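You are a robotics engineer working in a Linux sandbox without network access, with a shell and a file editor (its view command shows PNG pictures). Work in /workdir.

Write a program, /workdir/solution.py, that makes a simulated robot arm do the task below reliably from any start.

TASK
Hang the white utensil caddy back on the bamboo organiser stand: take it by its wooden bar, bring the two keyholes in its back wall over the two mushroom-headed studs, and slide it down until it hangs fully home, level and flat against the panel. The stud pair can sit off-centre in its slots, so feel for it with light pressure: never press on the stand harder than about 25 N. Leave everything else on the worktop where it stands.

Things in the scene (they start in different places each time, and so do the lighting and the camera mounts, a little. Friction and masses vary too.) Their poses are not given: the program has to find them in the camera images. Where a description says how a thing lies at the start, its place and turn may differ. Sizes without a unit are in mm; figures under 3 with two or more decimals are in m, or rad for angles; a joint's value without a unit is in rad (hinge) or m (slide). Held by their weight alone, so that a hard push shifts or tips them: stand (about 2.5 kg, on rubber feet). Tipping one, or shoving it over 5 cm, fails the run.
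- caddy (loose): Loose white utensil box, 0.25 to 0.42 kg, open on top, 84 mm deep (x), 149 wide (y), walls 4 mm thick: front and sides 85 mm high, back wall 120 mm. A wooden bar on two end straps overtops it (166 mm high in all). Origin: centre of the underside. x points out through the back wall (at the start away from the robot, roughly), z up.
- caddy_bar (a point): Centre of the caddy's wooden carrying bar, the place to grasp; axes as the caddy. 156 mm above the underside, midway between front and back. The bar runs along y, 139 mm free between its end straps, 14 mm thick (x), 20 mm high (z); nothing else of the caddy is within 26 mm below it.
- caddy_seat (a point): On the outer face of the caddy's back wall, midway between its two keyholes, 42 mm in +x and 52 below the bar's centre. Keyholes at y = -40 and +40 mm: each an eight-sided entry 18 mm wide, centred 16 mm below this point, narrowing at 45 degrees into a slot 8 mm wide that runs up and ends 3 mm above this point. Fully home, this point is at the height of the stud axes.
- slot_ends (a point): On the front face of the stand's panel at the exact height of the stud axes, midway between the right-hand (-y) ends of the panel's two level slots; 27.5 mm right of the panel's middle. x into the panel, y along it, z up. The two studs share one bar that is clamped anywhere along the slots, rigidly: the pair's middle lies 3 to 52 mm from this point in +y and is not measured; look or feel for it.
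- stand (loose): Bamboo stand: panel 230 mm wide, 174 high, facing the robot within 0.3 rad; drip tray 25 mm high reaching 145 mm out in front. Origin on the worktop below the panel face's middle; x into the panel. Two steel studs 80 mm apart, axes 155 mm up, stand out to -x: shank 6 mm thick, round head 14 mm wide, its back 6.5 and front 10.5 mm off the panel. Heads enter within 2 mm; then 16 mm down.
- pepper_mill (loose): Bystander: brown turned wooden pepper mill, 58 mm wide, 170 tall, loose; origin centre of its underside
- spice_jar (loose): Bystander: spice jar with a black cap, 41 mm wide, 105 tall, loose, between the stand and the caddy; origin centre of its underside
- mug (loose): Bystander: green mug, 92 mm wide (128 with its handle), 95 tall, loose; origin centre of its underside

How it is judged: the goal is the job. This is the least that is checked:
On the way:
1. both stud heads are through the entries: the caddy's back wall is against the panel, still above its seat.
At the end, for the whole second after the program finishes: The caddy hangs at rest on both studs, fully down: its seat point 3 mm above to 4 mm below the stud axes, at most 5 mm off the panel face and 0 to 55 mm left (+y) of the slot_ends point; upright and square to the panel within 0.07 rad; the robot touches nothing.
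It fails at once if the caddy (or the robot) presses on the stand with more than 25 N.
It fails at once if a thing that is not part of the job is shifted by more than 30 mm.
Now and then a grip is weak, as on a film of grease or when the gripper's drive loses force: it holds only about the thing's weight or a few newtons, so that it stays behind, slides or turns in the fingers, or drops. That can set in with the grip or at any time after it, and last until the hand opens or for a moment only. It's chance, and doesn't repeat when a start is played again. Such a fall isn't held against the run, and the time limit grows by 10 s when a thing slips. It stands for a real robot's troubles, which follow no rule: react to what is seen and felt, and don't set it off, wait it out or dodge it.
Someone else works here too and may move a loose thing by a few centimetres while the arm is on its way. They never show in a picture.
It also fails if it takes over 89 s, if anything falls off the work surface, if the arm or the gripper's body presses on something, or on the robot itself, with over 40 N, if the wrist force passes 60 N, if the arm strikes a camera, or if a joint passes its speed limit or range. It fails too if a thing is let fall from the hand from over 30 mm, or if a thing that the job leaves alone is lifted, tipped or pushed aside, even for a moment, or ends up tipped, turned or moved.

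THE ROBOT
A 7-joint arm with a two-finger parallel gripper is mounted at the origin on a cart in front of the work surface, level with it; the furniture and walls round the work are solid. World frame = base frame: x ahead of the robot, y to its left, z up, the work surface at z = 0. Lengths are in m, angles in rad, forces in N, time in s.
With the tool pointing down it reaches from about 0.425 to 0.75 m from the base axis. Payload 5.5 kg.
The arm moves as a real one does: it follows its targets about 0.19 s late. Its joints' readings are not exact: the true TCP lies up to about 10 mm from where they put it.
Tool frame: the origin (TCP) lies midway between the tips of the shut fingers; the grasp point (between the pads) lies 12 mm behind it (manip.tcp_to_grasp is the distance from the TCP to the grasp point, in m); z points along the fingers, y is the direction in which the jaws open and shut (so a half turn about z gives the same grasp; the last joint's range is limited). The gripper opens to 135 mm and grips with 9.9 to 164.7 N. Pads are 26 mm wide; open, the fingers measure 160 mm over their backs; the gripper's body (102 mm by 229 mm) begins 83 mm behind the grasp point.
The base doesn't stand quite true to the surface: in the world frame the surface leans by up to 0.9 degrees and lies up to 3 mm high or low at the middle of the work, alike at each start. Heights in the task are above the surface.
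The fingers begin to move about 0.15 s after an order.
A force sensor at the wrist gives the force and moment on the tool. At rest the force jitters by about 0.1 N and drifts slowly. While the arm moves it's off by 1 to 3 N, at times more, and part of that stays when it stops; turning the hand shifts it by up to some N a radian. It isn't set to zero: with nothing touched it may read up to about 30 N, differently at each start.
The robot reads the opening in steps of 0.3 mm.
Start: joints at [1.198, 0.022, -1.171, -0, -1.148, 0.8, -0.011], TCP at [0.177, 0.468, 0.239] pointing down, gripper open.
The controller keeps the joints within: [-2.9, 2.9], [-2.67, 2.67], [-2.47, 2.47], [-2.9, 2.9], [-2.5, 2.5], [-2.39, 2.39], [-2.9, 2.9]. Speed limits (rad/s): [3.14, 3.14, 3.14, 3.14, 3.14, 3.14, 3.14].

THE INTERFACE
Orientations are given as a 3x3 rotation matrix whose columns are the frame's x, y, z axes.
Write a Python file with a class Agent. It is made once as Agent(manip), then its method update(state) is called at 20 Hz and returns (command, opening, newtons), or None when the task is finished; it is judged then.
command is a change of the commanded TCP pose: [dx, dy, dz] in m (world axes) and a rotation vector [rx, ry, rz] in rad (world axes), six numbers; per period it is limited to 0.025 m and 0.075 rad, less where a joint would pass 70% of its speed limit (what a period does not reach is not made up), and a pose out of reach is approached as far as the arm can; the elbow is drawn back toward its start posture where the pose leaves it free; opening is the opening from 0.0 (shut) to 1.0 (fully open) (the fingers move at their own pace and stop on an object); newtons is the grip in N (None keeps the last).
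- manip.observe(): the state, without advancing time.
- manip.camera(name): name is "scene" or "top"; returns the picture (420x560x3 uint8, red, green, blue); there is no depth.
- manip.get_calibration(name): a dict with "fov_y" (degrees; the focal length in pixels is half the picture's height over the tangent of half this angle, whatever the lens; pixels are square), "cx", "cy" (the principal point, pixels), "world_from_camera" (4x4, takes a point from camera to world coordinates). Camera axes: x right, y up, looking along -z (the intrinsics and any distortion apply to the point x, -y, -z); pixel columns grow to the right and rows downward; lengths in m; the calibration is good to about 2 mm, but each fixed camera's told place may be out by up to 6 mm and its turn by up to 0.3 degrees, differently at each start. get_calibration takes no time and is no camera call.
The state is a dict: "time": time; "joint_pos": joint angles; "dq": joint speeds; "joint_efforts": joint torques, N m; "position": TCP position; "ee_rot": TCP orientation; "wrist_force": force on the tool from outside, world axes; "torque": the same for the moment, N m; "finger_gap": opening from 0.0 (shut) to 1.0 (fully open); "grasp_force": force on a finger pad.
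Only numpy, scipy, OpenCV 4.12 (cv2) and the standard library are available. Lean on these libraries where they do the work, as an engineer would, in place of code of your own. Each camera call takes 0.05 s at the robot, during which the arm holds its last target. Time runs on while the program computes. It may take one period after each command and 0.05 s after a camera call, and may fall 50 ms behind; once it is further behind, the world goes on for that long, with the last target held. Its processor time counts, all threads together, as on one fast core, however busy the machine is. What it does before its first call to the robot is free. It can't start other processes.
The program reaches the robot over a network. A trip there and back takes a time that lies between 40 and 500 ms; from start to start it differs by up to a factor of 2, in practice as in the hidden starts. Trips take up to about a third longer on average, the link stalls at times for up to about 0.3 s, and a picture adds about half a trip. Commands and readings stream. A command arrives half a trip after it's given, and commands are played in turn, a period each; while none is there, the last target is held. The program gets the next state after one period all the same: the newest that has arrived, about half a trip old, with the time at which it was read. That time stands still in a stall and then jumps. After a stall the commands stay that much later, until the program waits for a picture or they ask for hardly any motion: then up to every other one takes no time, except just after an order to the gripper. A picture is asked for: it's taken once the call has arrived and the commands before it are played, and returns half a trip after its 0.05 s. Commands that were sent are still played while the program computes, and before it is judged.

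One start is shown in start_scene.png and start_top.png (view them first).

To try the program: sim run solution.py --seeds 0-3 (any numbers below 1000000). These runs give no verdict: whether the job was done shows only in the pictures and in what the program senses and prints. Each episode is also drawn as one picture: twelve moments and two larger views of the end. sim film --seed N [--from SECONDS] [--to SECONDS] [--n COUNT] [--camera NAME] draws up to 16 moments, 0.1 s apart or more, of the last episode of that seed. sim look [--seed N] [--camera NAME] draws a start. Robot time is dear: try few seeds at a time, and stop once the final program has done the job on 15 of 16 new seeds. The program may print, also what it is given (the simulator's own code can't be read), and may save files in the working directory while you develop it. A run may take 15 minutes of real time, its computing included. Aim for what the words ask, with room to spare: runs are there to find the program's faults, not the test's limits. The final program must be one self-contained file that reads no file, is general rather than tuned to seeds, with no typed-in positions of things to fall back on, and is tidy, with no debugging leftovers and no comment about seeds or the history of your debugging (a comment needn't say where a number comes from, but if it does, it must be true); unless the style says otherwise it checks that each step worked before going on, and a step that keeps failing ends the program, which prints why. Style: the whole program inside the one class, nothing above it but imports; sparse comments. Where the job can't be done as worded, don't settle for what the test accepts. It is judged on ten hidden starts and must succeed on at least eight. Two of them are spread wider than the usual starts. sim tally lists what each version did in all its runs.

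View /workdir/start_scene.png

View /workdir/start_top.png

```bash
cd /workdir; ls -la; sim --help; sim run --help; sim look --help; sim film --help; nproc; python3 -c "import matplotlib; print(matplotlib.__version__)"
```

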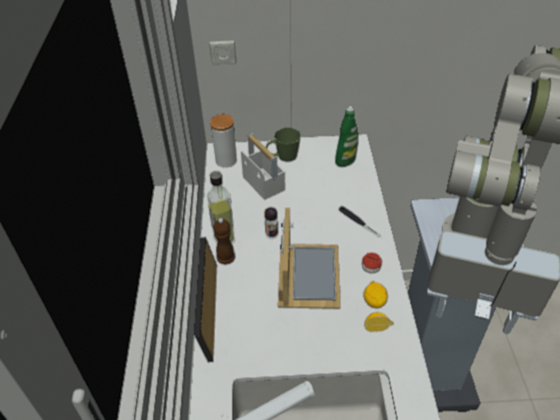

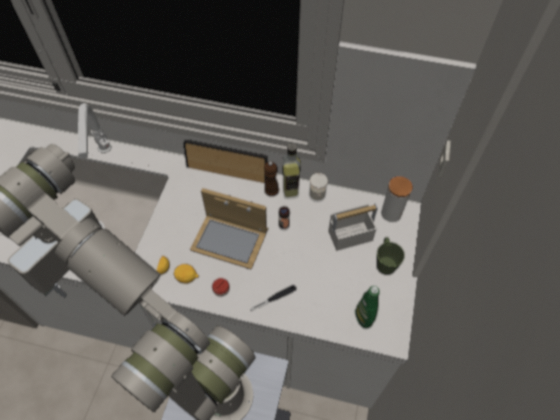

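```text
total 548
drwxr-xr-x  3 agent agent   4096 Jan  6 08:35 .
drwxr-xr-x 23 root  root    4096 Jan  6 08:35 ..
drwxr-xr-x  2 agent agent   4096 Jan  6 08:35 pics
-rw-r--r--  1 agent agent 268556 Jan  1  1970 start_scene.png
-rw-r--r--  1 agent agent 276749 Jan  1  1970 start_top.png
usage: sim [-h] {run,look,film,tally} ...

positional arguments:
  {run,look,film,tally}

options:
  -h, --help            show this help message and exit
usage: sim run [-h] [--seeds SEEDS] [--film] program

positional arguments:
  program

options:
  -h, --help     show this help message and exit
  --seeds SEEDS
  --film
usage: sim look [-h] [--seed SEED] [--camera CAMERA]

options:
  -h, --help       show this help message and exit
  --seed SEED
  --camera CAMERA
usage: sim film [-h] [--seed SEED] [--from START] [--to STOP] [--n N]
                [--camera CAMERA]

options:
  -h, --help       show this help message and exit
  --seed SEED
  --from START
  --to STOP
  --n N
  --camera CAMERA
4
Traceback (most recent call last):
  File "<string>", line 1, in <module>
    import matplotlib; print(matplotlib.__version__)
    ^^^^^^^^^^^^^^^^^
ModuleNotFoundError: No module named 'matplotlib'
```

```bash
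cd /workdir; cat > grab.py <<'E'
import numpy as np, cv2, pickle, time, os
class Agent:
    def __init__(s, manip):
        s.m=manip
    def update(s, st):
        d={'st':st}
        for n in ('scene','top'):
            d[n]=[s.m.camera(n) for _ in range(3)]
            d[n+'_cal']=s.m.get_calibration(n)
        print({k:v for k,v in d.items() if k not in('scene','top')}, s.m.tcp_to_grasp, [a for a in dir(s.m) if a[0]!='_'], s.m.observe()['time'])
        os.makedirs('data',exist_ok=True)
        pickle.dump(d,open('data/g%d.pkl'%len(os.listdir('data')),'wb'))
        return None
E
sim run grab.py --seeds 0; sim look --seed 1; ls pics data; sim tally
```

```text
seed 0: ran (2.6 s)
  peaks (forces smoothed over 0.04 s; joint_speed as a share of its limit): {'wrist_N': 0.05, 'joint_speed': 0.0}
  printed:
    {'st': {'time': 0.0, 'joint_pos': array([ 1.19760038e+00,  2.29783360e-02, -1.17155963e+00,  8.29719789e-05,
           -1.14814090e+00,  8.00182168e-01, -1.13901204e-02]), 'dq': array([-2.81065009e-03, -1.18787573e-03, -2.13262605e-03,  1.23290769e-05,
            1.08641172e-03,  4.20190401e-03,  5.24887251e-04]), 'joint_efforts': array([-4.31235918e-01, -4.11682658e+01,  4.72733309e+01, -2.41280609e+00,
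            5.55880928e+00,  5.56162666e-02,  5.31944760e-03]), 'position': array([0.17682137, 0.4673223 , 0.23796881]), 'ee_rot': array([[-3.53934830e-01, -9.35269935e-01, -5.34261983e-04],
           [-9.35269228e-01,  3.53935222e-01, -1.15295069e-03],
           [ 1.26741425e-03,  9.16093867e-05, -9.99999193e-01]]), 'wrist_force': array([  3.47290329,   6.4865543 , -10.85296209]), 'torque': array([ 0.28604105, -0.03542324,  0.06908086]), 'grasp_force': 0.0, 'finger_gap': 0.9998224326723884}, 'scene_cal': {'fov_y': 40.495528903087155, 'cx': 280.2764588170674, 'cy': 205.947530429513, 'world_from_camera': array([[-0.99805963, -0.04808065,  0.03956298,  0.63897628],
           [ 0.06195182, -0.70312286,  0.70836447,  1.16747419],
           [-0.00624099,  0.70944098,  0.70473722,  1.31882158],
           [ 0.        ,  0.        ,  0.        ,  1.        ]])}, 'top_cal': {'fov_y': 44.402249465270636, 'cx': 284.5569952191008, 'cy': 211.005729286677, 'world_from_camera': array([[ 0.21139992,  0.82293182, -0.52734551, -0.30164139],
           [-0.97737848,  0.17443545, -0.11959759, -0.23135753],
           [-0.00643292,  0.54069908,  0.84119149,  1.56625659],
           [ 0.        ,  0.        ,  0.        ,  1.        ]])}} 0.0115 ['MotionError', 'camera', 'get_calibration', 'observe', 'tcp_to_grasp'] 1.2417
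1 run
picture: /workdir/pics/look_1.png
data:
g0.pkl

pics:
look_1.png
version 1, grab.py: 1 runs, on seeds 0; peak wrist force 0 N, highest fall 0 mm, largest shift of a thing to be left alone 1 mm
The program as it stands hasn't run.
```

View /workdir/pics/look_1.png

```bash
cd /workdir; python3 -c "
import cv2,pickle,numpy as np
d=pickle.load(open('data/g0.pkl','rb'))
a=d['scene'][0][90:330,180:400,::-1];b=d['top'][0][120:360,180:430,::-1]
cv2.imwrite('pics/z.png',cv2.resize(np.hstack([a,b]),None,fx=4,fy=4,interpolation=cv2.INTER_CUBIC))
print((d['top'][0].astype(float)-d['top'][1]).std())
print(cv2.imread('pics/look_1.png').shape)
"
```

View /workdir/pics/z.png

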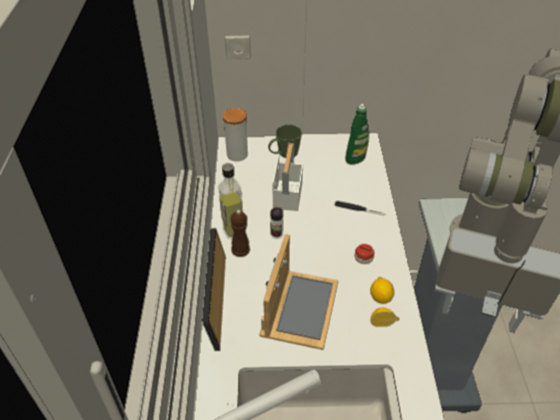

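```text
1.1094614591540164
(420, 560, 3)
```

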